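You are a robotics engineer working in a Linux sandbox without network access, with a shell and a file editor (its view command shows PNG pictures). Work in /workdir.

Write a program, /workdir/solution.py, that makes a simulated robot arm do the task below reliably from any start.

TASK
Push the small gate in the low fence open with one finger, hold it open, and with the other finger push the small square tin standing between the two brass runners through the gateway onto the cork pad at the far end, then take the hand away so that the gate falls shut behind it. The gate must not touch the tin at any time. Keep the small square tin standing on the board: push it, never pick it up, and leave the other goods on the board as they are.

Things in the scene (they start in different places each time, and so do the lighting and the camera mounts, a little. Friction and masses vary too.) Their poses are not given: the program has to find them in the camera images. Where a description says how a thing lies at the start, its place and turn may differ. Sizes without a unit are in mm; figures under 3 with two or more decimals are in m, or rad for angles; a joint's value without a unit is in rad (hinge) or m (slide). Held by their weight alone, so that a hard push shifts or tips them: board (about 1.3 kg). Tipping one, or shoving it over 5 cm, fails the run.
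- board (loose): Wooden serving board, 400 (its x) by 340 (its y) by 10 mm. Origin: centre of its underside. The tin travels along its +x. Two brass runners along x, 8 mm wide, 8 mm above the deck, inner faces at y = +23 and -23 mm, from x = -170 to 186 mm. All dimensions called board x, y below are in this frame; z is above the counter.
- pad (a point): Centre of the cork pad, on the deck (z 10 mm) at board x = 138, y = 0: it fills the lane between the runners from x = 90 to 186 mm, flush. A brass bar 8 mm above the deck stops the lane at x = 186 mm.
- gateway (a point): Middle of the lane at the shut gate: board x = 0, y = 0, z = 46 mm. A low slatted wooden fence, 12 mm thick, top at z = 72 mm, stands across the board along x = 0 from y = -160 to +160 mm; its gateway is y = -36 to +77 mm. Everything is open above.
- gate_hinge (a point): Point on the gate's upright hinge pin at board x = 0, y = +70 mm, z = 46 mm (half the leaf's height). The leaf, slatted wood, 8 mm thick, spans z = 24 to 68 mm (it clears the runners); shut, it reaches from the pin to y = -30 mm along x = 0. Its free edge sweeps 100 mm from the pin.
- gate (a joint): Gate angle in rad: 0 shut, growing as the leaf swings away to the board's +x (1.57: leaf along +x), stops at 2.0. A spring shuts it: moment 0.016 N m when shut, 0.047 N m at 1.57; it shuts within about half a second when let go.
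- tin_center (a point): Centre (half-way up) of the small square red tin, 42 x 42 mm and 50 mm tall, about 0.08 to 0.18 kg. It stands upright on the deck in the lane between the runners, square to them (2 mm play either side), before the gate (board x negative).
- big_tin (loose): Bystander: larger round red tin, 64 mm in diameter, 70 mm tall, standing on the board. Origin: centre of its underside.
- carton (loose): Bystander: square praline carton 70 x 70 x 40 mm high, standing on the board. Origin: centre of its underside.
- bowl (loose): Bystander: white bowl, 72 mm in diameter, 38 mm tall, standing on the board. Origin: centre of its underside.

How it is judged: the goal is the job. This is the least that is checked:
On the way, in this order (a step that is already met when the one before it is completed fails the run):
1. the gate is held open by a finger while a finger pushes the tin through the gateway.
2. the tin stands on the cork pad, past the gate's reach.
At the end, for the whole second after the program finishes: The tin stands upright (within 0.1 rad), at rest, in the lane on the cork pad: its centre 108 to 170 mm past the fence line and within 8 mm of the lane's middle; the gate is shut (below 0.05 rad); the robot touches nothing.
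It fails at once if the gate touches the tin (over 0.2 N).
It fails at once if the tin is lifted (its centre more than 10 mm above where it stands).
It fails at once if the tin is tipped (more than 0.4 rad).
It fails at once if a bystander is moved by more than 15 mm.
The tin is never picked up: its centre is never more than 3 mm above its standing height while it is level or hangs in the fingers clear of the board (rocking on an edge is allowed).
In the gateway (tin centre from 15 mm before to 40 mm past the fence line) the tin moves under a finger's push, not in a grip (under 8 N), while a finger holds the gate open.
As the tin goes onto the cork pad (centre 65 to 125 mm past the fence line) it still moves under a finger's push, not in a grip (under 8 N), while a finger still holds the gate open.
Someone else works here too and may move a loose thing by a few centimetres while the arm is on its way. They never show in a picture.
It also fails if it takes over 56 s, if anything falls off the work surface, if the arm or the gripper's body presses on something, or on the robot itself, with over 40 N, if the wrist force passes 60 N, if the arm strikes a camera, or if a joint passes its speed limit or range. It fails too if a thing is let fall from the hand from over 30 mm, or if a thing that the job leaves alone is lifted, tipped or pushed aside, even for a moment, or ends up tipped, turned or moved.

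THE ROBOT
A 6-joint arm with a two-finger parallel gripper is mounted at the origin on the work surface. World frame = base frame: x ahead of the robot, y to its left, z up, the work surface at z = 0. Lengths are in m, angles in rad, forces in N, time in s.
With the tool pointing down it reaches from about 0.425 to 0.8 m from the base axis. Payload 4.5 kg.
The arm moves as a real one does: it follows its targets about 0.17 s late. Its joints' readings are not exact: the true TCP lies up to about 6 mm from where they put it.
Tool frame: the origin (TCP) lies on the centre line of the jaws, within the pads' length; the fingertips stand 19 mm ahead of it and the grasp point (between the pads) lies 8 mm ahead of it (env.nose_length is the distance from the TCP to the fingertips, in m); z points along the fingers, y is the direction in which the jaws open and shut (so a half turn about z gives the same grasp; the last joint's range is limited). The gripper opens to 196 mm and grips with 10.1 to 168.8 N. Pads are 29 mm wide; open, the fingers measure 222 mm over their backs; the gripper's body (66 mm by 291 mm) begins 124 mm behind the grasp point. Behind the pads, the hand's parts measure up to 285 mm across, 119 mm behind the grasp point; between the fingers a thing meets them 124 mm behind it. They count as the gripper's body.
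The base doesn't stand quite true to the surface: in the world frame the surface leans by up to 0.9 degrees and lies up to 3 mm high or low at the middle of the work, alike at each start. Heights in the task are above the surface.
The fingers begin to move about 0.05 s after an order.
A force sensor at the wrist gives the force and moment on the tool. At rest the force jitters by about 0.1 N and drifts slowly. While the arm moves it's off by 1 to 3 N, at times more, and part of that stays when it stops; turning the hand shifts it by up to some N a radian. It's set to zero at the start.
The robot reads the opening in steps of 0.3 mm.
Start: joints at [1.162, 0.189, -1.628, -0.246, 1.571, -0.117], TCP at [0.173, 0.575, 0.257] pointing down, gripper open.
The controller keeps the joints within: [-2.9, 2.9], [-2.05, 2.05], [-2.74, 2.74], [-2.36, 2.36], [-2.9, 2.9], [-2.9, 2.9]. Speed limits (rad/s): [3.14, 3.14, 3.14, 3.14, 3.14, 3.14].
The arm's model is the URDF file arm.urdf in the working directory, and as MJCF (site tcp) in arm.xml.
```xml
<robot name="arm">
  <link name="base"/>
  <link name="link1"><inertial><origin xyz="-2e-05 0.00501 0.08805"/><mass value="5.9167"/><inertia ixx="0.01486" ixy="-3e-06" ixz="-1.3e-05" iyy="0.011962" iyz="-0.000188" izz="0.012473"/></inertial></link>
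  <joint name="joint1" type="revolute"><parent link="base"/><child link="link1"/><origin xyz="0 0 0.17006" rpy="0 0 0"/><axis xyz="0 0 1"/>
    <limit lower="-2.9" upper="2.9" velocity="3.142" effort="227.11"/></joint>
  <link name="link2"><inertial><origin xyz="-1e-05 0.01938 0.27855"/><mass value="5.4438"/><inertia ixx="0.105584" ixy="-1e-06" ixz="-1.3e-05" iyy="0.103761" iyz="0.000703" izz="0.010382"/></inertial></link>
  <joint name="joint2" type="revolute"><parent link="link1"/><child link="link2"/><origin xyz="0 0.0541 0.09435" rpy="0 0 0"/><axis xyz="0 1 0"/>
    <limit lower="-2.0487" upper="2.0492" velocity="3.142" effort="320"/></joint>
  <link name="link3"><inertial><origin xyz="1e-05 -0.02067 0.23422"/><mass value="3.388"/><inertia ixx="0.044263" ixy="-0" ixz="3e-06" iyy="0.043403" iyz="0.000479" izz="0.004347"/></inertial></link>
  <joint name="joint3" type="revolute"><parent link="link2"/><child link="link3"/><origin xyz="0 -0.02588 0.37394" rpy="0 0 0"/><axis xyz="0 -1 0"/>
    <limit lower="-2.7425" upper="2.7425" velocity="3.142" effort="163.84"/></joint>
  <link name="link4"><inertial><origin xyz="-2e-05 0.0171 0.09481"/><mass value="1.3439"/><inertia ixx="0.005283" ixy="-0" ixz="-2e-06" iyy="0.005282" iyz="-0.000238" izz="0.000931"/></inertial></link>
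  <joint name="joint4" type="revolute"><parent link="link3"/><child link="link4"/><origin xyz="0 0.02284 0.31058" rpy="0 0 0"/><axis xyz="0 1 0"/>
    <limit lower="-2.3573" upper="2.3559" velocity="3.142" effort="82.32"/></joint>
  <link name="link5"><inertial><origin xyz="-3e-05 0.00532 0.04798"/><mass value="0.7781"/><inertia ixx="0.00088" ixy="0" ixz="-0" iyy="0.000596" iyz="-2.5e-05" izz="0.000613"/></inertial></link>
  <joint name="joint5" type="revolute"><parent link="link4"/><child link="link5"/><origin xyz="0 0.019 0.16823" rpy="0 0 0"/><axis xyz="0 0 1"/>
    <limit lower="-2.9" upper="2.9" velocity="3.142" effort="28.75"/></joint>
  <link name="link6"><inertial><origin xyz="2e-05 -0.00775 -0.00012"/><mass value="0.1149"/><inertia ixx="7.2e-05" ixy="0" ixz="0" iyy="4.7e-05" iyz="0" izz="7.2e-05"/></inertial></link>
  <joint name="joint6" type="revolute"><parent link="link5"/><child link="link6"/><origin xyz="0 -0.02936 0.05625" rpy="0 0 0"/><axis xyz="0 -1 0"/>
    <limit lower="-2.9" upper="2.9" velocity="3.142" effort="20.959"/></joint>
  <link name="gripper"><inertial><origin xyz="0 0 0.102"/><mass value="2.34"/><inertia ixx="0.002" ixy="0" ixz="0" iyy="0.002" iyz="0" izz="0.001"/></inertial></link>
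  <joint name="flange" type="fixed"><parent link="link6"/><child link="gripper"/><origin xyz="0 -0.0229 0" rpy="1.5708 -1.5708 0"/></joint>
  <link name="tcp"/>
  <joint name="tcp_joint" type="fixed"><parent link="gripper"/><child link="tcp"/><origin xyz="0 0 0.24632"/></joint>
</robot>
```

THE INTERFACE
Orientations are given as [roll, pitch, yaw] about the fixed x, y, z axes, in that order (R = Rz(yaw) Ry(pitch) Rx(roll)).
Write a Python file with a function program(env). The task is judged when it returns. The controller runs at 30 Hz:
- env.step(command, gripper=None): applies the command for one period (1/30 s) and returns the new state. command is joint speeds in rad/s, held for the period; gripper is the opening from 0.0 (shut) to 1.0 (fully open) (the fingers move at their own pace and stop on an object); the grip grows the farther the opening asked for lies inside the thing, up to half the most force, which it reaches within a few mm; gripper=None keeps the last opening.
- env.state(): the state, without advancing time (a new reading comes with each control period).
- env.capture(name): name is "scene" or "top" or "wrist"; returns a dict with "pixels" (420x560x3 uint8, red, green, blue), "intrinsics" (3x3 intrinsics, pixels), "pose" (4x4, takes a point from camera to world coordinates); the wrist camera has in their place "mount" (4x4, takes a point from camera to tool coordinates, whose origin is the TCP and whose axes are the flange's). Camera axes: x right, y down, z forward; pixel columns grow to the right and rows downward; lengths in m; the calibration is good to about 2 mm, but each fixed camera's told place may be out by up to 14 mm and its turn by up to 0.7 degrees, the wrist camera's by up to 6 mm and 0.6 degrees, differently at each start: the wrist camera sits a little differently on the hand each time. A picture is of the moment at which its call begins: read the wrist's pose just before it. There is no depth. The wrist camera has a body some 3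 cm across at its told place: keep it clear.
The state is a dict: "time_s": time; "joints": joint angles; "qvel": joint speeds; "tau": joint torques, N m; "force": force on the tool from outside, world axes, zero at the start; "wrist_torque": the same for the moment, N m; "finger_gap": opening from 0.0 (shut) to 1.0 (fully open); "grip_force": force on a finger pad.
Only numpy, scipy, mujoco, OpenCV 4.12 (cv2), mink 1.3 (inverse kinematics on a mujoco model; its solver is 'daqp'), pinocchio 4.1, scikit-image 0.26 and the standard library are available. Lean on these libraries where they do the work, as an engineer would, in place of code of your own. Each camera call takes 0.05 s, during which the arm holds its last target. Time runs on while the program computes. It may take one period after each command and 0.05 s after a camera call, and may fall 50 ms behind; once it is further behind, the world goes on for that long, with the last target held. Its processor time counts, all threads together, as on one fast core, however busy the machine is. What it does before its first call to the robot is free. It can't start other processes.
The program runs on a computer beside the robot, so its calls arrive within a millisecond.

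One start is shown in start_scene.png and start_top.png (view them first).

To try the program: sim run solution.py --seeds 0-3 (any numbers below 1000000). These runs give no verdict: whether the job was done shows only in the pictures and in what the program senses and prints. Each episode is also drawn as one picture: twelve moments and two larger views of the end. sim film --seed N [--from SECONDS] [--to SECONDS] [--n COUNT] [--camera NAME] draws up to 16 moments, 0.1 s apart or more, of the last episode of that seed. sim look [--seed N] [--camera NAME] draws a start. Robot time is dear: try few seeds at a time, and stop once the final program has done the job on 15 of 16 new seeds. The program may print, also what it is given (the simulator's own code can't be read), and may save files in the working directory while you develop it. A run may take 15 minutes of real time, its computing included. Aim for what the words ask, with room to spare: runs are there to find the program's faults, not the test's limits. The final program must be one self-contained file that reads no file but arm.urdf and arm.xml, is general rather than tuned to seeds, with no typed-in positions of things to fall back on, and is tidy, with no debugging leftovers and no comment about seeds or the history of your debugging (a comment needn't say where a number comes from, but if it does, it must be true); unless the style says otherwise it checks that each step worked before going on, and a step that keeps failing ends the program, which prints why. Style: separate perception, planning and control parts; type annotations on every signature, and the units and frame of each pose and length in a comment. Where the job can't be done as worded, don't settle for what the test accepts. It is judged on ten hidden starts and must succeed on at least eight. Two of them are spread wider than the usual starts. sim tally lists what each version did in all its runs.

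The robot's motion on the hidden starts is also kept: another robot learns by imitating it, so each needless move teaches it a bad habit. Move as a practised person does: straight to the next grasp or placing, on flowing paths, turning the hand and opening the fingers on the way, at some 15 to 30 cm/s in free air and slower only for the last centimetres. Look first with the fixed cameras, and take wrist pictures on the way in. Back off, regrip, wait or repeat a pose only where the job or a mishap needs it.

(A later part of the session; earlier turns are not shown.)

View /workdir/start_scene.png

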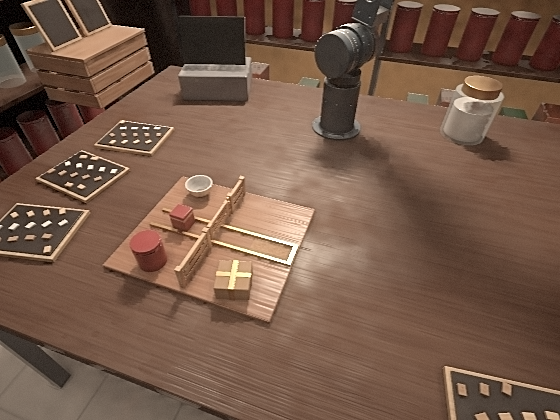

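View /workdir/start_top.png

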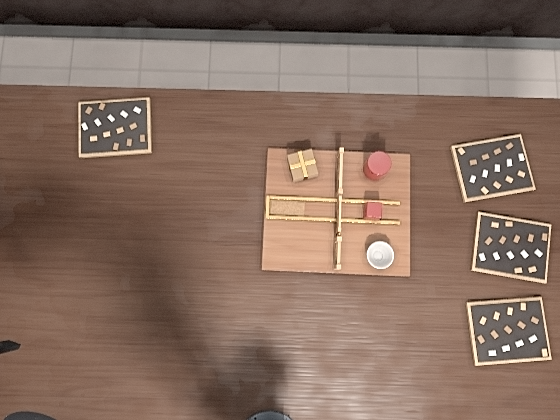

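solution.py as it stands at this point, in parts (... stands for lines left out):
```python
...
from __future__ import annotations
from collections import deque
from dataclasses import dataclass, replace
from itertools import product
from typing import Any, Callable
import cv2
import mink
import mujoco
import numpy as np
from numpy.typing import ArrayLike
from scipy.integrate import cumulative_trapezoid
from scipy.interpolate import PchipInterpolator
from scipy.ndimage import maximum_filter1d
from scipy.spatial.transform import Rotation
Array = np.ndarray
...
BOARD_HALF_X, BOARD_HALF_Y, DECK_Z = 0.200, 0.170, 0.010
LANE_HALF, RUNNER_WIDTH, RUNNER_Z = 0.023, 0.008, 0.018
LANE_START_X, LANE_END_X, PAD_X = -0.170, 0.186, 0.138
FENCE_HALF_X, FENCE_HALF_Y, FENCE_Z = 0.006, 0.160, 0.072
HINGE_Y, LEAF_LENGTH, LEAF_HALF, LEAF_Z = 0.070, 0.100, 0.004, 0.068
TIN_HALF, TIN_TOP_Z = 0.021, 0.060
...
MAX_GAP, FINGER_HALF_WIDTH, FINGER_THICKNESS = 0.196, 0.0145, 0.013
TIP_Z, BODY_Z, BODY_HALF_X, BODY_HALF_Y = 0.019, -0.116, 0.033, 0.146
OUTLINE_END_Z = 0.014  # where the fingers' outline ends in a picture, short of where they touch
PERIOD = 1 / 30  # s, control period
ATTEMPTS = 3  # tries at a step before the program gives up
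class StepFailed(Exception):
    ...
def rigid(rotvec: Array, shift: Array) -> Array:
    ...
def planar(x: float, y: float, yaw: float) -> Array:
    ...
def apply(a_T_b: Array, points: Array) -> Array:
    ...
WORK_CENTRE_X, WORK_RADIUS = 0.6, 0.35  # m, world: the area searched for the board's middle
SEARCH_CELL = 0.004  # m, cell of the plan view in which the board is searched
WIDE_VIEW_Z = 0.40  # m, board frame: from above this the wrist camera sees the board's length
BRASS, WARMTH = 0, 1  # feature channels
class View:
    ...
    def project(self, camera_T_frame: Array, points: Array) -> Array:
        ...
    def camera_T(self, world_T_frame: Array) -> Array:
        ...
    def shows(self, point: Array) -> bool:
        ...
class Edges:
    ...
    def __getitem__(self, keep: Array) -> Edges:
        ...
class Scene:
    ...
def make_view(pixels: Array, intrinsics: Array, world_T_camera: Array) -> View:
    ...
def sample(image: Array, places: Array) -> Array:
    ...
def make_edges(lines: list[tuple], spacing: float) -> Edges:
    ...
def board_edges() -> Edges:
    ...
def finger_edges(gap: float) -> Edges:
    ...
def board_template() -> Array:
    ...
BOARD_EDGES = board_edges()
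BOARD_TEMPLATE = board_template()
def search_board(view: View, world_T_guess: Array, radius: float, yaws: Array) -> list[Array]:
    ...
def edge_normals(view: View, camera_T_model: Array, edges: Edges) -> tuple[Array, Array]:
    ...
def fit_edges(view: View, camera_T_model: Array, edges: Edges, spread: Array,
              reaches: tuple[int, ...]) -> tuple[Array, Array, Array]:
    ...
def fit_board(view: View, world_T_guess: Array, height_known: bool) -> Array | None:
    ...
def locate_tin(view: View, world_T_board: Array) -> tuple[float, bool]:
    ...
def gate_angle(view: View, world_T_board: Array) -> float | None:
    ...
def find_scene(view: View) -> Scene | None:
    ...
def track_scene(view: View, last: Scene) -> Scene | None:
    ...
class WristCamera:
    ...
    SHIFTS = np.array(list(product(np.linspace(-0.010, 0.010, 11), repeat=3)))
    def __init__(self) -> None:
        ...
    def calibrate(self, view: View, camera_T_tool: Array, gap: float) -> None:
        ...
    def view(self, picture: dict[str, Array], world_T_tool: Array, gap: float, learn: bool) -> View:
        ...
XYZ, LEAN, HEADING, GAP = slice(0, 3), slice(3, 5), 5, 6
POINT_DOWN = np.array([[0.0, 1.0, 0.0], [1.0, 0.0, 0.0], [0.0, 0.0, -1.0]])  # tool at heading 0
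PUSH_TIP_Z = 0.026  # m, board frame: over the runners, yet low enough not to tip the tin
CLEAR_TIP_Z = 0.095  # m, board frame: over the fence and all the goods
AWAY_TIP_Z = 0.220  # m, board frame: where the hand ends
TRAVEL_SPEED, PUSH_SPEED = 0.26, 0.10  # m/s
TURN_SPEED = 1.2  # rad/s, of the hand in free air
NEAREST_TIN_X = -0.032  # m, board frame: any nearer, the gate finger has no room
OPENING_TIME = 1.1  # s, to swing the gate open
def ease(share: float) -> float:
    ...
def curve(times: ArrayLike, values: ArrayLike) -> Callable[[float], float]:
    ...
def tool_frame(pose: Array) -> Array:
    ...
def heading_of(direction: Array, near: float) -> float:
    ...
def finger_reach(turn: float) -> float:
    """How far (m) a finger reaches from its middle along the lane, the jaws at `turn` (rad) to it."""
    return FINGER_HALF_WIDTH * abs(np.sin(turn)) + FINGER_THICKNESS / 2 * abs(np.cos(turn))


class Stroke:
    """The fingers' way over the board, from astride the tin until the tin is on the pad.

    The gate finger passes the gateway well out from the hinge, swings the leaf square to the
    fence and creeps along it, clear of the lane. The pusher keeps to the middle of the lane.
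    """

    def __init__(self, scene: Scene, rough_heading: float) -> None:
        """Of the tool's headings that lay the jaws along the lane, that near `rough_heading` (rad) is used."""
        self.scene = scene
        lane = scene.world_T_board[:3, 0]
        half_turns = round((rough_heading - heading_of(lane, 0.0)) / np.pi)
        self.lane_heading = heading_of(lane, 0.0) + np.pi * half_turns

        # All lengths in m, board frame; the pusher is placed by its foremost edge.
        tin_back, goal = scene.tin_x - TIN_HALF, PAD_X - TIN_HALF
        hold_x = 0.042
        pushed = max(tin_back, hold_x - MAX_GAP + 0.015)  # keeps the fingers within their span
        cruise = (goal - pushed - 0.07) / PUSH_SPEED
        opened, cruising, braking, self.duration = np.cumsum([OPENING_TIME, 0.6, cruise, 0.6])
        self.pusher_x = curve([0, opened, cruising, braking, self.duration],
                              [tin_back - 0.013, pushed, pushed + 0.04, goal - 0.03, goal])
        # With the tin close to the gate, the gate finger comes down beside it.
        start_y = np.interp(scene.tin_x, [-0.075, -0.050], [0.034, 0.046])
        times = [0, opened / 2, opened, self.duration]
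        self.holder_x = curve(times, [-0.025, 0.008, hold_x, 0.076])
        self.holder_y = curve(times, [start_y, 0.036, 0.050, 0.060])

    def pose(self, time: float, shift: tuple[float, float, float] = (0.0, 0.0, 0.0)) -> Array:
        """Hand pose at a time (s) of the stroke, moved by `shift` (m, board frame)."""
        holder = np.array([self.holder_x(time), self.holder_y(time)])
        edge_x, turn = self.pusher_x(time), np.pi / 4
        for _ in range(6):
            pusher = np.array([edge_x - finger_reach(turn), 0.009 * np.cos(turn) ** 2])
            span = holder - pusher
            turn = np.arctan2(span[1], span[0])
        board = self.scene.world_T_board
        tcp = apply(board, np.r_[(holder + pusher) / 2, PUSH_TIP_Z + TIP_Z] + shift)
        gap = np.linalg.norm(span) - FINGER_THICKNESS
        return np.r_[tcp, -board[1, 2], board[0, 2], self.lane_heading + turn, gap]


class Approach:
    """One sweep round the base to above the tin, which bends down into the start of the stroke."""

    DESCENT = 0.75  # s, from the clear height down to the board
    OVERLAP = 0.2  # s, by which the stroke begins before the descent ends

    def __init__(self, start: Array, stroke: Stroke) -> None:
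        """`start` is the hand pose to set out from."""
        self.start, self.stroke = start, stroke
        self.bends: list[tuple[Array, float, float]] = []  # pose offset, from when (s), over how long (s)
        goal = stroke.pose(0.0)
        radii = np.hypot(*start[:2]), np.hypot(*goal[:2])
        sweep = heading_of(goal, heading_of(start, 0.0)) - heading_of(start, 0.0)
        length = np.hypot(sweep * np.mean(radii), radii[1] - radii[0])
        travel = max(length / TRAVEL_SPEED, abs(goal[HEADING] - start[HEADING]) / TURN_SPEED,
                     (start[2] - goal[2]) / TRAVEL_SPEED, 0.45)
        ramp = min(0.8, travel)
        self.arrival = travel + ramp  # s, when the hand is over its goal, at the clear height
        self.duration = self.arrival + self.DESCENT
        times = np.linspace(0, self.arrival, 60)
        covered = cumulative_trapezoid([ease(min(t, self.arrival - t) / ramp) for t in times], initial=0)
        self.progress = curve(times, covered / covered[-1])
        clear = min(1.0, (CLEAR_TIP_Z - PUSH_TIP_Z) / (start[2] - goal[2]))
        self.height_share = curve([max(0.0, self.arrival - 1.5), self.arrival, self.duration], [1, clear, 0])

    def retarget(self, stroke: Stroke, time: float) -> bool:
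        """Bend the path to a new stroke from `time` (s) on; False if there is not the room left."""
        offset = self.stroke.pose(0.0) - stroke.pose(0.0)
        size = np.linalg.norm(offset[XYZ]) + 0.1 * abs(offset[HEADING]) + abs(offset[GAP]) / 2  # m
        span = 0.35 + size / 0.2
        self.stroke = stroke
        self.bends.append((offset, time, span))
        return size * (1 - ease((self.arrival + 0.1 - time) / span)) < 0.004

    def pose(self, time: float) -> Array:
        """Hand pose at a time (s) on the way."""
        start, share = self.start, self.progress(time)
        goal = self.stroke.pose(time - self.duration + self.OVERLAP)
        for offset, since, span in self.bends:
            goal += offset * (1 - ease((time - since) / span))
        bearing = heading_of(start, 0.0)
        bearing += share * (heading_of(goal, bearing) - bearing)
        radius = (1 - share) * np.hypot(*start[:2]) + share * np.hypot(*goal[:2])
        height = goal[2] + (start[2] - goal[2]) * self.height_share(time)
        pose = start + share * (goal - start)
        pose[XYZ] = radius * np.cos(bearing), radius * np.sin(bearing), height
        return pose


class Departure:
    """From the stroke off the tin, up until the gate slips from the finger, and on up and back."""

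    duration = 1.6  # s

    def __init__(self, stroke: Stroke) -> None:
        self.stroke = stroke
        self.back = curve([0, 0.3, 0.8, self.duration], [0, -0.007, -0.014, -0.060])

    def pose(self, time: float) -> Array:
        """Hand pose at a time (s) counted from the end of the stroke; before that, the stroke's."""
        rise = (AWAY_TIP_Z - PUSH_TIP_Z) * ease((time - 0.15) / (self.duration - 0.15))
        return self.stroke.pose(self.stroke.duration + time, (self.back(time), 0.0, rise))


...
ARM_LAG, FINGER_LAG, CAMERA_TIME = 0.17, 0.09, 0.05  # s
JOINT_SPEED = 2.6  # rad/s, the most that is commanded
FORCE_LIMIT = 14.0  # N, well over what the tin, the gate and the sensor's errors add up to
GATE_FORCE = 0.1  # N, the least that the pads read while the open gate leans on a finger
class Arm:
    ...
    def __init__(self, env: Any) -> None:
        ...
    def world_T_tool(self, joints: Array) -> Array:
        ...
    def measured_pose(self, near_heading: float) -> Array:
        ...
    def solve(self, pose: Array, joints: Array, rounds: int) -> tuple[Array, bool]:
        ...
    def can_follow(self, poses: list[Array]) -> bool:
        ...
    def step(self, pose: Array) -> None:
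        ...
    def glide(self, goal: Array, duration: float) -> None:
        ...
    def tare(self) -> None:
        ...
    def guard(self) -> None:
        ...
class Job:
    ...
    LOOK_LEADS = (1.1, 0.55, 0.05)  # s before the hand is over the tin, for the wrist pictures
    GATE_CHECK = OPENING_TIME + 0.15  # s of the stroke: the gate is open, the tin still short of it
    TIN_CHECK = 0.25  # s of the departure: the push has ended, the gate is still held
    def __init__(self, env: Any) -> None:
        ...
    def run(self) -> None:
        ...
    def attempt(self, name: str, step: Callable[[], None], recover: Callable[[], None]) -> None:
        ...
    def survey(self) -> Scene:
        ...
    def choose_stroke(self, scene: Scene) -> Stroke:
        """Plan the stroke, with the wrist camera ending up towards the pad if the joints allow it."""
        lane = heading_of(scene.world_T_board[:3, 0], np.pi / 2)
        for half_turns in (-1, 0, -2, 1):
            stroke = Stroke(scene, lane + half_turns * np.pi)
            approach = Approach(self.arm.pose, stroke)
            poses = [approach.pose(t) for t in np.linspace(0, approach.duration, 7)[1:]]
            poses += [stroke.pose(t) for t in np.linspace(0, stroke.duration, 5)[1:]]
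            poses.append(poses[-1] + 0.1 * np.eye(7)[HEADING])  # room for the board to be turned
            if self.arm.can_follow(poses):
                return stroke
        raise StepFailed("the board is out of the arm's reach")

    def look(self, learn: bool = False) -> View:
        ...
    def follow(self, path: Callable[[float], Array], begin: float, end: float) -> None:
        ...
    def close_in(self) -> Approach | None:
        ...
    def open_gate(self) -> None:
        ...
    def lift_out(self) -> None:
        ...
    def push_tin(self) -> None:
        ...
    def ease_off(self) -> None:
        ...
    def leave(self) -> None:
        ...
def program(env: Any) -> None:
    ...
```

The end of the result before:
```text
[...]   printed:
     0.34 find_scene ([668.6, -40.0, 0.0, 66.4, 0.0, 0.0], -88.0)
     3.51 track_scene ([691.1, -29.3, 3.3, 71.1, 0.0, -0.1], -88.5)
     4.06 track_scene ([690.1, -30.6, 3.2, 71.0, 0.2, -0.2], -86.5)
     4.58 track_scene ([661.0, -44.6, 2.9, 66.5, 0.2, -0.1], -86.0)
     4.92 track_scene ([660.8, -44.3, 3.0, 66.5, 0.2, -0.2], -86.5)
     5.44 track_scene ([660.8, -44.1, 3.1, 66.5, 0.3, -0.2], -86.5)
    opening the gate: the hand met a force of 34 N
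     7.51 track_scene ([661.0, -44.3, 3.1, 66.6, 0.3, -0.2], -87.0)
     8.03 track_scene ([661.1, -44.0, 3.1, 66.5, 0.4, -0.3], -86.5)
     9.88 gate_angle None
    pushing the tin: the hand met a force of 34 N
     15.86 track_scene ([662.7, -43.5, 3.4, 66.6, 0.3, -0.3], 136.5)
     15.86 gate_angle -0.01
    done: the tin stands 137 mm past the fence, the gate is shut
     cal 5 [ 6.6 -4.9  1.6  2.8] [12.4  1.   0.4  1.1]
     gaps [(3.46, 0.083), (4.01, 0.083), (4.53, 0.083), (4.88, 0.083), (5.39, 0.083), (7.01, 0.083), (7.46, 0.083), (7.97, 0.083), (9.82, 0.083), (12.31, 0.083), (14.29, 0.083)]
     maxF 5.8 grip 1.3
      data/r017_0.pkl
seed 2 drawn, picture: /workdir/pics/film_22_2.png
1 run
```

```bash
cd /workdir; python -c "
import pickle,cv2,numpy as np,glob
im=[]
for f in ('data/r015_693.pkl','data/r016_214.pkl'):
    r=pickle.load(open(f,'rb')); im+=[c['pixels'][:310,:,::-1] for c in r['pics'][5:8]]
cv2.imwrite('m.png',np.vstack([np.hstack(im[i:i+3]) for i in (0,3)]))"
```

View /workdir/m.png

View /workdir/pics/film_21_8.png

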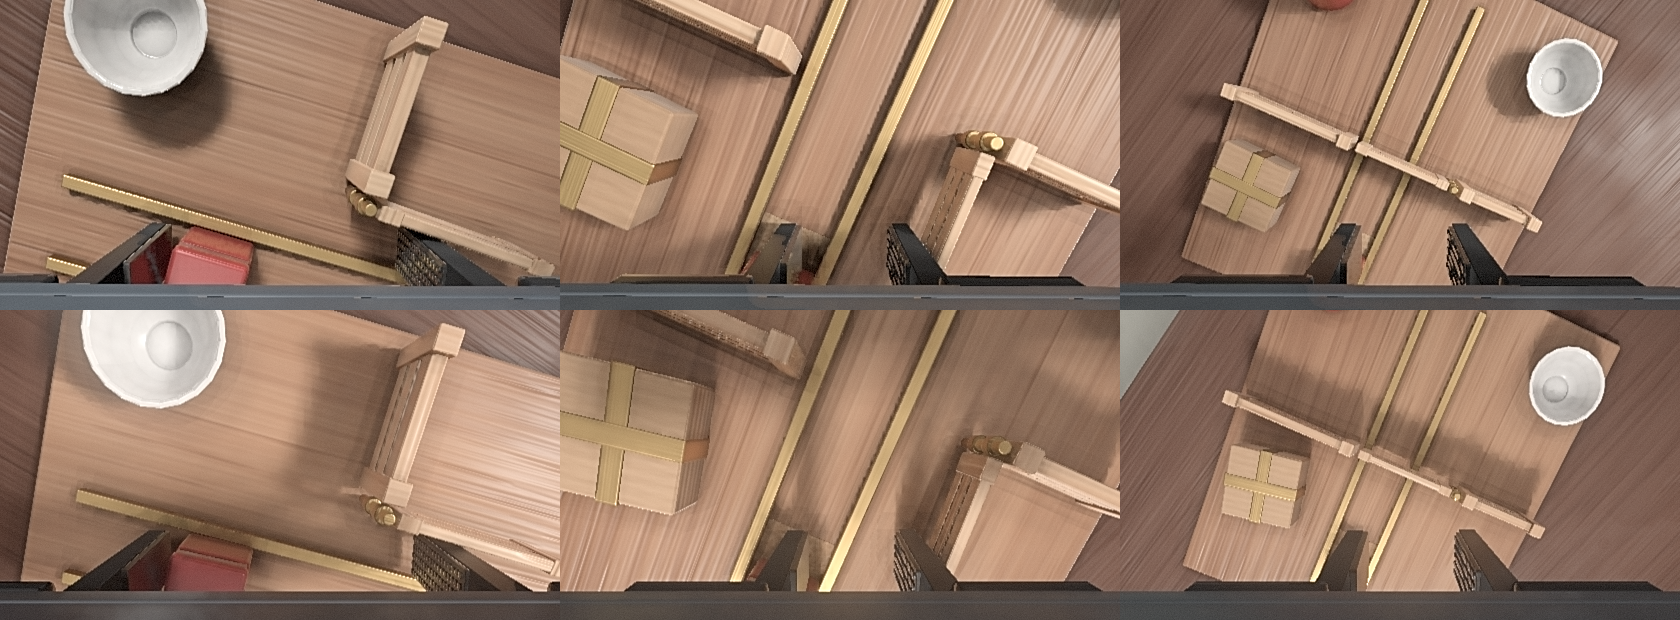

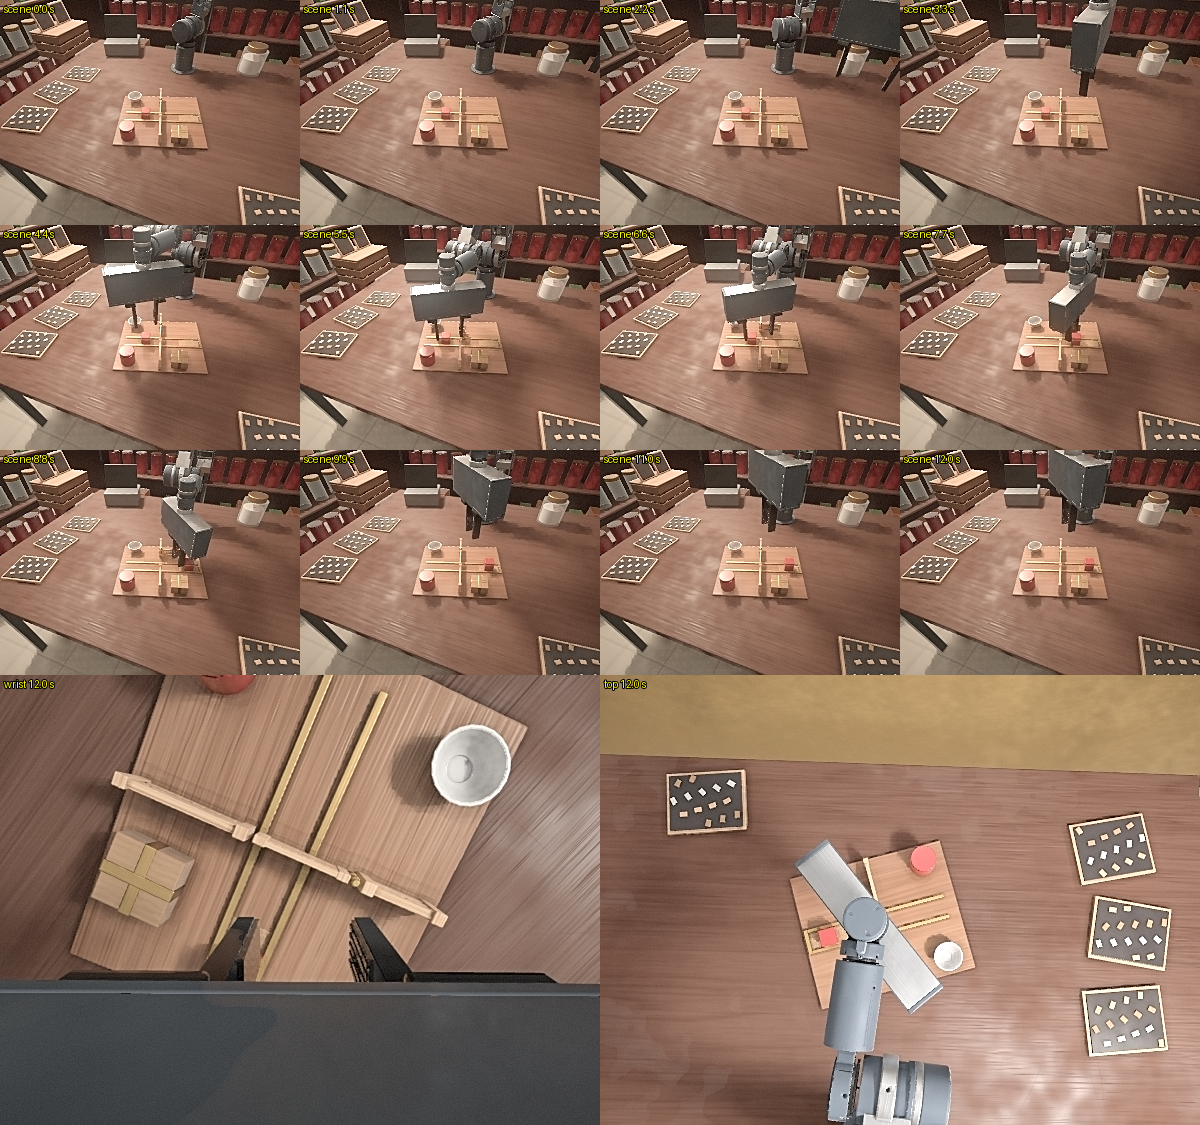

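```bash
cd /workdir; python - <<'E'
s=open('solution.py').read()
def rep(a,b):
    global s
    assert s.count(a)==1,a
    s=s.replace(a,b)
rep('''np.pi * half_turns

''','''np.pi * half_turns
        self.camera_faces_pad = half_turns % 2 == 1  # at the end of the stroke

''')
rep('''        self.back = curve([0, 0.3, 0.8, self.duration], [0, -0.007, -0.014, -0.060])
''','''        # The drift along the lane (m) ends where the wrist camera sees both the gate and the pad.
        end = -0.060 if stroke.camera_faces_pad else 0.045
        self.drift = curve([0, 0.3, 0.7, self.duration], [0, -0.007, -0.011, end])
''')
rep("self.back(time)","self.drift(time)")
rep("up until the gate slips from the finger, and on up and back.","up until the gate slips from the finger, and on up and away.")
open('solution.py','w').write(s)
E
sed 's/for half_turns in (-1, 0, -2, 1)/for half_turns in (-2,)/' solution.py | cat - dev/wrap.txt > dev/flip.py; sim run dev/flip.py --seeds 1; awk 'length>100{print FILENAME": "FNR": "length}' solution.py; cat solution.py
```

```text
seed 1: ran (11.95 s, 0.22 s of it while the program computed)
  peaks (forces smoothed over 0.04 s; joint_speed as a share of its limit): {'wrist_N': 2.27, 'joint_speed': 0.38}
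  printed:
     0.27 find_scene ([555.9, 177.5, 0.0, 115.8, 0.0, 0.0], -106.5)
     3.17 track_scene ([572.6, 159.7, 1.3, 115.6, 0.0, 0.0], -106.5)
     3.72 track_scene ([572.6, 158.5, 1.9, 115.6, 0.2, -0.1], -106.0)
     4.23 track_scene ([571.8, 157.9, 2.1, 115.7, 0.3, -0.1], -105.5)
     6.08 gate_angle 1.56
     10.65 track_scene ([572.0, 160.4, 1.6, 115.8, 0.2, -0.0], 137.0)
     10.65 gate_angle -0.03
    done: the tin stands 137 mm past the fence, the gate is shut
     cal 3 [-1.  -3.2 -3.9  0.4] [2.3 0.1 0.  0.4]
     gaps [(3.12, 0.083), (3.67, 0.083), (4.18, 0.083), (6.03, 0.083), (9.08, 0.083)]
     maxF 4.9 grip 0.7
      data/r018_162.pkl
seed 1 drawn, picture: /workdir/pics/film_23_1.png
1 run
solution.py: 102: 105
solution.py: 187: 101
solution.py: 215: 103
solution.py: 299: 101
solution.py: 387: 105
solution.py: 435: 103
solution.py: 452: 102
solution.py: 464: 111
solution.py: 508: 106
solution.py: 519: 105
solution.py: 522: 109
solution.py: 607: 101
solution.py: 610: 110
solution.py: 625: 101
solution.py: 691: 102
solution.py: 754: 106
solution.py: 785: 107
solution.py: 798: 107
"""Hold a sprung gate open with one finger and push a tin through it with the other.

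The top camera finds the board. On the way in, the wrist camera is calibrated against the
fingers and measures the board and the tin. The fingers come down astride the tin; the front
one swings the gate open and stays on the leaf, while the hand turns about it so that the rear
one pushes the tin along the lane. Then the hand rises and the gate falls shut.

Units: m, rad, s, N; pixels where marked px.
Frames: world (robot base, as the joint readings have it), board (origin in the middle of its
underside, x along the lane, z up), tool (origin at the TCP, z along the fingers, y along the
jaws) and camera (x right, y down, z forward). `a_T_b` (4x4) takes a point from b to a.
"""
from __future__ import annotations

from collections import deque
from dataclasses import dataclass, replace
from itertools import product
from typing import Any, Callable

import cv2
import mink
import mujoco
import numpy as np
from numpy.typing import ArrayLike
from scipy.integrate import cumulative_trapezoid
from scipy.interpolate import PchipInterpolator
from scipy.ndimage import maximum_filter1d
from scipy.spatial.transform import Rotation

Array = np.ndarray

# The board and the tin (m, board frame).
BOARD_HALF_X, BOARD_HALF_Y, DECK_Z = 0.200, 0.170, 0.010
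LANE_HALF, RUNNER_WIDTH, RUNNER_Z = 0.023, 0.008, 0.018
LANE_START_X, LANE_END_X, PAD_X = -0.170, 0.186, 0.138
FENCE_HALF_X, FENCE_HALF_Y, FENCE_Z = 0.006, 0.160, 0.072
HINGE_Y, LEAF_LENGTH, LEAF_HALF, LEAF_Z = 0.070, 0.100, 0.004, 0.068
TIN_HALF, TIN_TOP_Z = 0.021, 0.060

# The hand (m, tool frame).
MAX_GAP, FINGER_HALF_WIDTH, FINGER_THICKNESS = 0.196, 0.0145, 0.013
TIP_Z, BODY_Z, BODY_HALF_X, BODY_HALF_Y = 0.019, -0.116, 0.033, 0.146
OUTLINE_END_Z = 0.014  # where the fingers' outline ends in a picture, short of where they touch

PERIOD = 1 / 30  # s, control period
ATTEMPTS = 3  # tries at a step before the program gives up


class StepFailed(Exception):
    """A step did not work; the message says why."""


def rigid(rotvec: Array, shift: Array) -> Array:
    """Transform (4x4) from a rotation vector (rad) and a shift (m)."""
    transform = np.eye(4)
    transform[:3, :3] = Rotation.from_rotvec(rotvec).as_matrix()
    transform[:3, 3] = shift
    return transform


def planar(x: float, y: float, yaw: float) -> Array:
    """Transform (4x4) that turns by yaw (rad) about z and shifts by x, y (m)."""
    return rigid(np.array([0.0, 0.0, yaw]), np.array([x, y, 0.0]))


def apply(a_T_b: Array, points: Array) -> Array:
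    """Points (..., 3; m) taken from frame b to frame a."""
    return points @ a_T_b[:3, :3].T + a_T_b[:3, 3]


# ------------------------------------------------------------------------------------------------
# Perception
# ------------------------------------------------------------------------------------------------

WORK_CENTRE_X, WORK_RADIUS = 0.6, 0.35  # m, world: the area searched for the board's middle
SEARCH_CELL = 0.004  # m, cell of the plan view in which the board is searched
WIDE_VIEW_Z = 0.40  # m, board frame: from above this the wrist camera sees the board's length
BRASS, WARMTH = 0, 1  # feature channels


@dataclass(frozen=True)
class View:
    """A picture, ready for measuring."""

    rgb: Array  # lightly smoothed, float
    features: Array  # channels BRASS and WARMTH, each stepping by about 1 at an edge sought
    intrinsics: Array  # 3x3, px
    world_T_camera: Array
    clear: Array  # 1 where the hand does not hide the scene, else 0

    def project(self, camera_T_frame: Array, points: Array) -> Array:
        """Image places (..., 2; px) of points (..., 3; m) given in some frame."""
        rays = apply(camera_T_frame, points) @ self.intrinsics.T
        return rays[..., :2] / np.maximum(rays[..., 2:], 1e-3)

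    def camera_T(self, world_T_frame: Array) -> Array:
        """camera_T_frame for a frame given in the world."""
        return np.linalg.inv(self.world_T_camera) @ world_T_frame

    def shows(self, point: Array) -> bool:
        """Whether a point (m, world) is in the picture and not hidden by the hand."""
        return sample(self.clear, self.project(self.camera_T(np.eye(4)), point[None, None])).item() > 0.5


@dataclass(frozen=True)
class Edges:
    """Sample points on a model's edges (model frame); a feature drops across each."""

    points: Array  # n x 3, m
    along: Array  # n x 3, unit direction of the edge
    outward: Array  # n x 3, unit direction in which the feature drops
    channel: Array  # n, index of the feature

    def __getitem__(self, keep: Array) -> Edges:
        return Edges(self.points[keep], self.along[keep], self.outward[keep], self.channel[keep])


@dataclass(frozen=True)
class Scene:
    """Where the board and the tin are."""

    world_T_board: Array
    tin_x: float  # m, board frame, the tin's centre
    tin_seen: bool = True  # whether the latest picture showed the tin
    height_known: bool = False  # whether a wrist picture has measured the board's height


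def make_view(pixels: Array, intrinsics: Array, world_T_camera: Array) -> View:
    """Work out the colour features of a picture."""
    rgb = cv2.GaussianBlur(pixels.astype(np.float32), (0, 0), 0.7)
    red, green, blue = cv2.split(rgb)
    light = cv2.blur(red, (61, 61)) + 30  # scaling by a broad mean keeps the edges in place
    brass = np.maximum((2 * green - red - blue) / light, -0.15) / 0.2
    warmth = (2 * red - blue) / light / 0.5
    return View(rgb, cv2.merge([brass, warmth]), np.asarray(intrinsics), world_T_camera,
                np.ones(red.shape, np.float32))


def sample(image: Array, places: Array) -> Array:
    """Image values at places (n x m x 2, px); zero outside the image."""
    return cv2.remap(image, places.astype(np.float32), None, cv2.INTER_LINEAR)


def make_edges(lines: list[tuple], spacing: float) -> Edges:
    """Sample lines (start, end, outward, channel) about every `spacing` m."""
    rows = []
    for start, end, outward, channel in lines:
        span = np.subtract(end, start)
        length = np.linalg.norm(span)
        count = max(3, round(length / spacing))
        rows += [(start + span * (i + 0.5) / count, span / length, outward, channel)
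                 for i in range(count)]
    return Edges(*(np.array(column) for column in zip(*rows)))


def board_edges() -> Edges:
    """Top edges of the deck, the runners and the end bar (board frame)."""
    x, y, z = BOARD_HALF_X, BOARD_HALF_Y, DECK_Z
    inner, outer, top = LANE_HALF, LANE_HALF + RUNNER_WIDTH, RUNNER_Z
    back, front = LANE_START_X, LANE_END_X
    lines = [((front, -inner, top), (front, inner, top), (-1, 0, 0), BRASS)]
    for s in (-1, 1):
        lines += [((-x, s * y, z), (x, s * y, z), (0, s, 0), WARMTH),
                  ((s * x, -y, z), (s * x, y, z), (s, 0, 0), WARMTH),
                  ((back, s * outer, top), (front, s * outer, top), (0, s, 0), BRASS),
                  ((back, s * inner, top), (front, s * inner, top), (0, -s, 0), BRASS),
                  ((back, s * (inner + 0.002), top), (back, s * (outer - 0.002), top),
                   (-1, 0, 0), BRASS)]
    return make_edges(lines, 0.008)


def finger_edges(gap: float) -> Edges:
    """Outline of the fingers as the wrist camera sees it (tool frame), at an opening (m)."""
    w, inner, outer = FINGER_HALF_WIDTH, gap / 2, gap / 2 + FINGER_THICKNESS
    end = OUTLINE_END_Z
    lines = []
    for s in (-1, 1):
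        lines += [((w, s * (inner + 0.004), end), (w, s * outer, end), (-1, 0, 0), WARMTH),
                  ((w, s * outer, end), (w, s * outer, end - 0.029), (0, -s, 0), WARMTH),
                  ((0.9 * w, s * inner, end), (-0.9 * w, s * inner, end), (0, s, 0), WARMTH),
                  ((-w, s * inner, end), (-w, s * inner, end - 0.019), (1, 0, 0), WARMTH)]
    return make_edges(lines, 0.0015)


def board_template() -> Array:
    """Plan view of the features of the runners and the deck's rim; the same after a half turn."""
    cells_x, cells_y = (round((half + 0.016) / SEARCH_CELL) for half in (BOARD_HALF_X, BOARD_HALF_Y))
    x, y = np.abs(np.meshgrid(np.arange(-cells_x, cells_x + 1) * SEARCH_CELL,
                              np.arange(-cells_y, cells_y + 1) * SEARCH_CELL))
    off_runner = np.abs(y - LANE_HALF - RUNNER_WIDTH / 2)
    brass = np.exp(-(off_runner / 0.006) ** 2) - 0.5 * np.exp(-(off_runner / 0.012) ** 2)
    brass *= x < (LANE_END_X - LANE_START_X) / 2
    inside = np.minimum(BOARD_HALF_X - x, BOARD_HALF_Y - y) / 0.007
    rim = 0.5 * inside * np.exp(-inside ** 2)
    return np.dstack([brass, rim]).astype(np.float32)


BOARD_EDGES = board_edges()
BOARD_TEMPLATE = board_template()


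def search_board(view: View, world_T_guess: Array, radius: float, yaws: Array) -> list[Array]:
    """Likely world_T_board within `radius` (m) of a guess, over turns `yaws` (rad); best first."""
    local = cv2.blur(view.features * view.clear[..., None], (31, 31))
    local /= cv2.blur(view.clear, (31, 31))[..., None] + 1e-3
    detail = np.clip(view.features - local, -0.7, 0.7) * view.clear[..., None]
    margin = round(radius / SEARCH_CELL)
    size = np.array(BOARD_TEMPLATE.shape[1::-1]) + 2 * margin
    corner = -(size - 1) / 2 * SEARCH_CELL
    plan_to_board = np.array([[SEARCH_CELL, 0, corner[0]], [0, SEARCH_CELL, corner[1]],
                              [0, 0, (DECK_Z + RUNNER_Z) / 2], [0, 0, 1]])
    scores, poses = [], []
    for yaw in yaws:
        turned = world_T_guess @ planar(0, 0, yaw)
        plan = cv2.warpPerspective(detail, view.intrinsics @ view.camera_T(turned)[:3] @ plan_to_board,
                                   tuple(size), flags=cv2.INTER_LINEAR | cv2.WARP_INVERSE_MAP)
        _, score, _, cell = cv2.minMaxLoc(cv2.matchTemplate(plan, BOARD_TEMPLATE, cv2.TM_CCORR))
        scores.append(score)
        poses.append(turned @ planar(*(np.array(cell) - margin) * SEARCH_CELL, 0))
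    peaks = np.flatnonzero(maximum_filter1d(scores, 5) == scores)
    return [poses[i] for i in sorted(peaks, key=lambda i: -scores[i])]


def edge_normals(view: View, camera_T_model: Array, edges: Edges) -> tuple[Array, Array]:
    """Image places (px) of edge points, and their outward unit normals in the image."""
    places = view.project(camera_T_model, edges.points)
    along = view.project(camera_T_model, edges.points + 1e-3 * edges.along) - places
    outward = view.project(camera_T_model, edges.points + 1e-3 * edges.outward) - places
    normals = along[:, ::-1] * (1, -1) / np.linalg.norm(along, axis=1, keepdims=True)
    return places, normals * np.sign(np.sum(normals * outward, axis=1, keepdims=True))


def fit_edges(view: View, camera_T_model: Array, edges: Edges, spread: Array,
              reaches: tuple[int, ...]) -> tuple[Array, Array, Array]:
    """Refine camera_T_model so that the model's edges lie on the picture's.

    `spread` is the first pose's uncertainty (3 rad, 3 m; model frame), and `reaches` how far
    (px) to look across each edge in successive rounds. Returns the pose and, for each edge
    point, whether it is in sight and whether it was found where the pose puts it.
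    """
    move = np.zeros(6)  # rotation vector and shift from the first pose, model frame
    rows = np.arange(len(edges.points))
    for reach in reaches:
        pose = camera_T_model @ rigid(move[:3], move[3:])
        places, normals = edge_normals(view, pose, edges)
        steps = np.arange(-reach - 1.5, reach + 1.6, 0.5)
        probes = places[:, None] + steps[:, None] * normals[:, None]
        in_sight = sample(view.clear, probes).min(axis=1) > 0.99
        profile = sample(view.features, probes)[rows, :, edges.channel]
        drop = profile[:, :-4] - profile[:, 4:]
        peak = 1 + np.argmax(drop[:, 1:-1] * np.exp(-0.5 * (steps[3:-3] / reach) ** 2), axis=1)
        before, at, after = (drop[rows, peak + i] for i in (-1, 0, 1))
        between = np.clip(0.5 * (after - before) / np.maximum(2 * at - before - after, 1e-6), -1, 1)
        offset = steps[peak + 2] + 0.5 * between
        seen = in_sight & (at > 0.12)

        nudged = [view.project(pose @ rigid(e[:3], e[3:]), edges.points) for e in 1e-5 * np.eye(6)]
        jacobian = np.sum((np.array(nudged) - places) * normals, axis=2).T / 1e-5
        change = np.zeros(6)
        for scale in np.geomspace(reach, max(0.5, reach / 6), 5):
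            weight = seen / (1 + ((offset - jacobian @ change) / scale) ** 2) ** 2
            weighted = jacobian.T * weight
            change = np.linalg.solve(weighted @ jacobian + np.diag(spread ** -2.0),
                                     weighted @ offset - move / spread ** 2)
        move += change
    found = seen & (np.abs(offset - jacobian @ change) < 1.2)
    return camera_T_model @ rigid(move[:3], move[3:]), in_sight, found


def fit_board(view: View, world_T_guess: Array, height_known: bool) -> Array | None:
    """world_T_board refined from a close guess, or None if the picture does not bear it out."""
    guess = view.camera_T(world_T_guess)
    eye = np.linalg.inv(guess)[:3, 3]
    # A runner's side face blurs its top edge: keep the edges whose side is all but hidden.
    side_on = np.sum((eye - BOARD_EDGES.points) * BOARD_EDGES.outward, axis=1) / eye[2]
    edges = BOARD_EDGES[(side_on < 0.1) | (BOARD_EDGES.channel == WARMTH)]
    # From close by too little of the rim is in view to improve on a height measured before.
    keep_height = height_known and eye[2] < WIDE_VIEW_Z
    spread = np.array([0.004, 0.004, 0.1, 0.03, 0.03, 0.0004 if keep_height else 0.005])
    pose, in_sight, found = fit_edges(view, guess, edges, spread, (10, 5, 3, 2))
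    lengthwise = np.abs(edges.along[:, 0]) > 0.5
    for group, least in ((lengthwise & (edges.channel == BRASS), 20), (~lengthwise, 12)):
< truncated lines 318-551 >
...s over its goal, at the clear height
        self.duration = self.arrival + self.DESCENT
        times = np.linspace(0, self.arrival, 60)
        covered = cumulative_trapezoid([ease(min(t, self.arrival - t) / ramp) for t in times], initial=0)
        self.progress = curve(times, covered / covered[-1])
        clear = min(1.0, (CLEAR_TIP_Z - PUSH_TIP_Z) / (start[2] - goal[2]))
        self.height_share = curve([max(0.0, self.arrival - 1.5), self.arrival, self.duration], [1, clear, 0])

    def retarget(self, stroke: Stroke, time: float) -> bool:
        """Bend the path to a new stroke from `time` (s) on; False if there is not the room left."""
        offset = self.stroke.pose(0.0) - stroke.pose(0.0)
        size = np.linalg.norm(offset[XYZ]) + 0.1 * abs(offset[HEADING]) + abs(offset[GAP]) / 2  # m
        span = 0.35 + size / 0.2
        self.stroke = stroke
        self.bends.append((offset, time, span))
        return size * (1 - ease((self.arrival + 0.1 - time) / span)) < 0.004

    def pose(self, time: float) -> Array:
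        """Hand pose at a time (s) on the way."""
        start, share = self.start, self.progress(time)
        goal = self.stroke.pose(time - self.duration + self.OVERLAP)
        for offset, since, span in self.bends:
            goal += offset * (1 - ease((time - since) / span))
        bearing = heading_of(start, 0.0)
        bearing += share * (heading_of(goal, bearing) - bearing)
        radius = (1 - share) * np.hypot(*start[:2]) + share * np.hypot(*goal[:2])
        height = goal[2] + (start[2] - goal[2]) * self.height_share(time)
        pose = start + share * (goal - start)
        pose[XYZ] = radius * np.cos(bearing), radius * np.sin(bearing), height
        return pose


class Departure:
    """From the stroke off the tin, up until the gate slips from the finger, and on up and away."""

    duration = 1.6  # s

    def __init__(self, stroke: Stroke) -> None:
        self.stroke = stroke
        # The drift along the lane (m) ends where the wrist camera sees both the gate and the pad.
        end = -0.060 if stroke.camera_faces_pad else 0.045
        self.drift = curve([0, 0.3, 0.7, self.duration], [0, -0.007, -0.011, end])

    def pose(self, time: float) -> Array:
        """Hand pose at a time (s) counted from the end of the stroke; before that, the stroke's."""
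        rise = (AWAY_TIP_Z - PUSH_TIP_Z) * ease((time - 0.15) / (self.duration - 0.15))
        return self.stroke.pose(self.stroke.duration + time, (self.drift(time), 0.0, rise))


# ------------------------------------------------------------------------------------------------
# Control
# ------------------------------------------------------------------------------------------------

ARM_LAG, FINGER_LAG, CAMERA_TIME = 0.17, 0.09, 0.05  # s
JOINT_SPEED = 2.6  # rad/s, the most that is commanded
FORCE_LIMIT = 14.0  # N, well over what the tin, the gate and the sensor's errors add up to
GATE_FORCE = 0.1  # N, the least that the pads read while the open gate leans on a finger


class Arm:
    """Sends hand poses to the robot and watches the wrist force."""

    def __init__(self, env: Any) -> None:
        self.env = env
        model = mujoco.MjModel.from_xml_path("arm.xml")
        self.ranges = model.jnt_range.copy()  # rad
        self.kinematics = mink.Configuration(model)
        self.task = mink.FrameTask("tcp", "site", position_cost=1.0, orientation_cost=0.3)
        self.limits = [mink.ConfigurationLimit(model, min_distance_from_limits=0.03)]
        self.state = env.state()
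        self.target = np.array(self.state["joints"])  # rad, the sum of the speeds commanded
        self.pose = self.measured_pose(0.0)  # the hand pose last commanded
        self.gaps = deque([self.pose[GAP]], maxlen=1 + round((ARM_LAG - FINGER_LAG) / PERIOD))
        self.rest_force = np.zeros(3)  # N, world

    def world_T_tool(self, joints: Array) -> Array:
        """The tool frame at joint angles (rad)."""
        self.kinematics.update(joints)
        return self.kinematics.get_transform_frame_to_world("tcp", "site").as_matrix()

    def measured_pose(self, near_heading: float) -> Array:
        """The hand pose that the readings give, its heading (rad) taken near `near_heading`."""
        tool = self.world_T_tool(self.state["joints"])
        return np.r_[tool[:3, 3], tool[1, 2], -tool[0, 2], heading_of(tool[:3, 1], near_heading),
                     self.state["finger_gap"] * MAX_GAP]

    def solve(self, pose: Array, joints: Array, rounds: int) -> tuple[Array, bool]:
        """Joint angles (rad) for a hand pose, starting from `joints`, and whether they reach it."""
        self.kinematics.update(joints)
        self.task.set_target(mink.SE3.from_matrix(tool_frame(pose)))
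        for _ in range(rounds):
            step = mink.solve_ik(self.kinematics, [self.task], 1.0, "daqp", 1e-6, limits=self.limits)
            self.kinematics.integrate_inplace(step, 1.0)
        error = self.task.compute_error(self.kinematics)
        return self.kinematics.q, bool(np.linalg.norm(error[:3]) < 0.002 and np.linalg.norm(error[3:]) < 0.02)

    def can_follow(self, poses: list[Array]) -> bool:
        """Whether the arm reaches a row of hand poses, one after the other."""
        joints = self.target
        for pose in poses:
            joints, reached = self.solve(pose, joints, 4)
            if not reached:
                return False
        return True

    def step(self, pose: Array) -> None:
        """Command a hand pose for one period."""
        speeds = (self.solve(pose, self.target, 2)[0] - self.target) / PERIOD
        speeds /= max(1.0, np.abs(speeds).max() / JOINT_SPEED)
        self.gaps.append(pose[GAP])  # the fingers answer sooner than the arm, so they are told later
        self.state = self.env.step(speeds, gripper=float(np.clip(self.gaps[0] / MAX_GAP, 0, 1)))
        self.target = self.target + speeds * PERIOD
        self.pose = pose

    def glide(self, goal: Array, duration: float) -> None:
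        """Move straight to a hand pose, from rest to rest, in `duration` s."""
        start, count = self.pose, round(duration / PERIOD)
        for i in range(1, count + 1):
            self.step(start + ease(i / count) * (goal - start))

    def tare(self) -> None:
        """Take the present force as that of the free hand."""
        self.rest_force = np.array(self.state["force"])

    def guard(self) -> None:
        """If the hand presses on something, call back the motion under way and raise."""
        force = np.linalg.norm(self.state["force"] - self.rest_force)
        if force > FORCE_LIMIT:
            here = self.measured_pose(self.pose[HEADING])
            for _ in range(3):
                self.step(here)
            raise StepFailed(f"the hand met a force of {force:.0f} N")


class Job:
    """The steps of the job, each checked before the next."""

    LOOK_LEADS = (1.1, 0.55, 0.05)  # s before the hand is over the tin, for the wrist pictures
    GATE_CHECK = OPENING_TIME + 0.15  # s of the stroke: the gate is open, the tin still short of it
    TIN_CHECK = 0.25  # s of the departure: the push has ended, the gate is still held

    def __init__(self, env: Any) -> None:
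        self.env = env
        self.camera = WristCamera()
        self.arm = Arm(env)
        self.stroke = self.choose_stroke(self.survey())
        self.path_time = 0.0  # s, how far along its present path the hand has been sent
        self.push_from = self.GATE_CHECK  # s of the stroke

    def run(self) -> None:
        """Do the job."""
        self.attempt("opening the gate", self.open_gate, self.lift_out)
        self.attempt("pushing the tin", self.push_tin, self.ease_off)
        self.leave()

    def attempt(self, name: str, step: Callable[[], None], recover: Callable[[], None]) -> None:
        """Do a step, recovering and trying again if it fails."""
        for _ in range(ATTEMPTS):
            try:
                return step()
            except StepFailed as failure:
                print(f"{name}: {failure}")
                recover()
        raise StepFailed(f"{name} failed {ATTEMPTS} times")

    def survey(self) -> Scene:
        """Find the board and the tin with the fixed cameras."""
        for name in ("top", "scene") * ATTEMPTS:
            picture = self.env.capture(name)
            scene = find_scene(make_view(picture["pixels"], picture["intrinsics"], picture["pose"]))
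            if scene is not None:
                return scene
        raise StepFailed("the fixed cameras show no board with the tin in its lane")

    def choose_stroke(self, scene: Scene) -> Stroke:
        """Plan the stroke, with the wrist camera ending up towards the pad if the joints allow it."""
        lane = heading_of(scene.world_T_board[:3, 0], np.pi / 2)
        for half_turns in (-1, 0, -2, 1):
            stroke = Stroke(scene, lane + half_turns * np.pi)
            approach = Approach(self.arm.pose, stroke)
            poses = [approach.pose(t) for t in np.linspace(0, approach.duration, 7)[1:]]
            poses += [stroke.pose(t) for t in np.linspace(0, stroke.duration, 5)[1:]]
            poses.append(poses[-1] + 0.1 * np.eye(7)[HEADING])  # room for the board to be turned
            if self.arm.can_follow(poses):
                return stroke
        raise StepFailed("the board is out of the arm's reach")

    def look(self, learn: bool = False) -> View:
        """Take a wrist picture; with `learn`, also calibrate the camera on the fingers in it."""
        state = self.env.state()
        picture = self.env.capture("wrist")
        return self.camera.view(picture, self.arm.world_T_tool(state["joints"]),
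                                state["finger_gap"] * MAX_GAP, learn)

    def follow(self, path: Callable[[float], Array], begin: float, end: float) -> None:
        """Send the hand along a path from time `begin` to `end` (s), watching the force.

        The target stands still for a picture, and there is one at either end of most stretches,
        so the first and the last step each make up for half of a picture's time.
        """
        count = max(1, round((end - begin - CAMERA_TIME) / PERIOD))
        times = np.linspace(begin + CAMERA_TIME / 2, end - CAMERA_TIME / 2, count + 1)
        for time in (*times[1:-1], end):
            self.path_time = time
            self.arm.step(path(time))
            self.arm.guard()

    def close_in(self) -> Approach | None:
        """Bring the hand over the tin, steering by wrist pictures taken on the way.

        Returns the approach, still under way, or None if things have moved too late to follow.
        """
        approach = Approach(self.arm.pose, self.stroke)
        self.path_time, scene = 0.0, None
        for time in approach.arrival - np.array(self.LOOK_LEADS):
            if time < 0.2:
                continue
            self.follow(approach.pose, self.path_time, time)
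            scene = track_scene(self.look(learn=True), self.stroke.scene)
            if scene is not None:
                self.stroke = Stroke(scene, self.stroke.lane_heading)
                if not approach.retarget(self.stroke, time):
                    return None
        if scene is None or not scene.tin_seen:
            raise StepFailed("the wrist camera does not see the board and the tin")
        if not self.camera.corrections:
            raise StepFailed("the wrist camera does not make out the fingers")
        if scene.tin_x > NEAREST_TIN_X:
            raise StepFailed("the tin stands too close to the gate for a finger to open it")
        return approach

    def open_gate(self) -> None:
        """Reach in, come down astride the tin and swing the gate open."""
        self.arm.tare()
        self.look(learn=True)
        approach = self.close_in() or self.close_in()
        if approach is None:
            raise StepFailed("the board or the tin keeps moving")
        self.follow(approach.pose, self.path_time, approach.duration - approach.OVERLAP + self.GATE_CHECK)
        angle = gate_angle(self.look(), self.stroke.scene.world_T_board)
        if angle is not None and angle < 1.2:  # wide open, the leaf is mostly hidden by the hand
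            raise StepFailed(f"the gate is open by only {angle:.2f} rad")
        if self.arm.state["grip_force"] < GATE_FORCE:
            raise StepFailed("the finger does not feel the gate's spring")

    def lift_out(self) -> None:
        """Raise the fingers clear of the board, to where the camera sees all of it."""
        goal = self.arm.pose.copy()
        rise = max(0.0, 0.16 + TIP_Z - goal[2])
        goal[2] += rise
        self.arm.glide(goal, 0.4 + rise / 0.2)

    def push_tin(self) -> None:
        """Push the tin onto the pad, and see that it is there before the gate is let go."""
        stroke, departure = self.stroke, Departure(self.stroke)
        self.follow(departure.pose, self.push_from - stroke.duration, self.TIN_CHECK)
        view, board = self.look(), stroke.scene.world_T_board
        tin_x, seen = locate_tin(view, board)
        if seen and tin_x < PAD_X - 0.015:
            raise StepFailed(f"the tin stands only {tin_x * 1000:.0f} mm past the fence")
        if not seen and view.shows(apply(board, np.array([PAD_X, 0.0, TIN_TOP_Z]))):
            raise StepFailed("the tin is not on the pad")

    def ease_off(self) -> None:
        """Go back a little along the stroke, still holding the gate, and measure the board anew."""
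        self.push_from = max(self.GATE_CHECK, self.stroke.duration + min(self.path_time, 0.0) - 0.5)
        self.arm.glide(self.stroke.pose(self.push_from), 0.6)
        board = fit_board(self.look(), self.stroke.scene.world_T_board, height_known=True)
        if board is not None:
            self.stroke = Stroke(replace(self.stroke.scene, world_T_board=board), self.stroke.lane_heading)
            self.arm.glide(self.stroke.pose(self.push_from), 0.4)

    def leave(self) -> None:
        """Take the hand away, and see that the gate has shut and the tin is on the pad."""
        departure = Departure(self.stroke)
        self.follow(departure.pose, self.TIN_CHECK, departure.duration)
        for _ in range(ATTEMPTS):
            self.arm.glide(self.arm.pose, ARM_LAG)
            view = self.look()
            scene = track_scene(view, self.stroke.scene)
            angle = gate_angle(view, scene.world_T_board) if scene and scene.tin_seen else None
            if angle is not None and angle < 0.05 and abs(scene.tin_x - PAD_X) < 0.025:
                print(f"done: the tin stands {scene.tin_x * 1000:.0f} mm past the fence, the gate is shut")
                return
        raise StepFailed("the camera does not show the tin on the pad and the gate shut")


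def program(env: Any) -> None:
    """Entry point: do the job, or say why not."""
    try:
        Job(env).run()
    except StepFailed as failure:
        print(f"stopped: {failure}")
```

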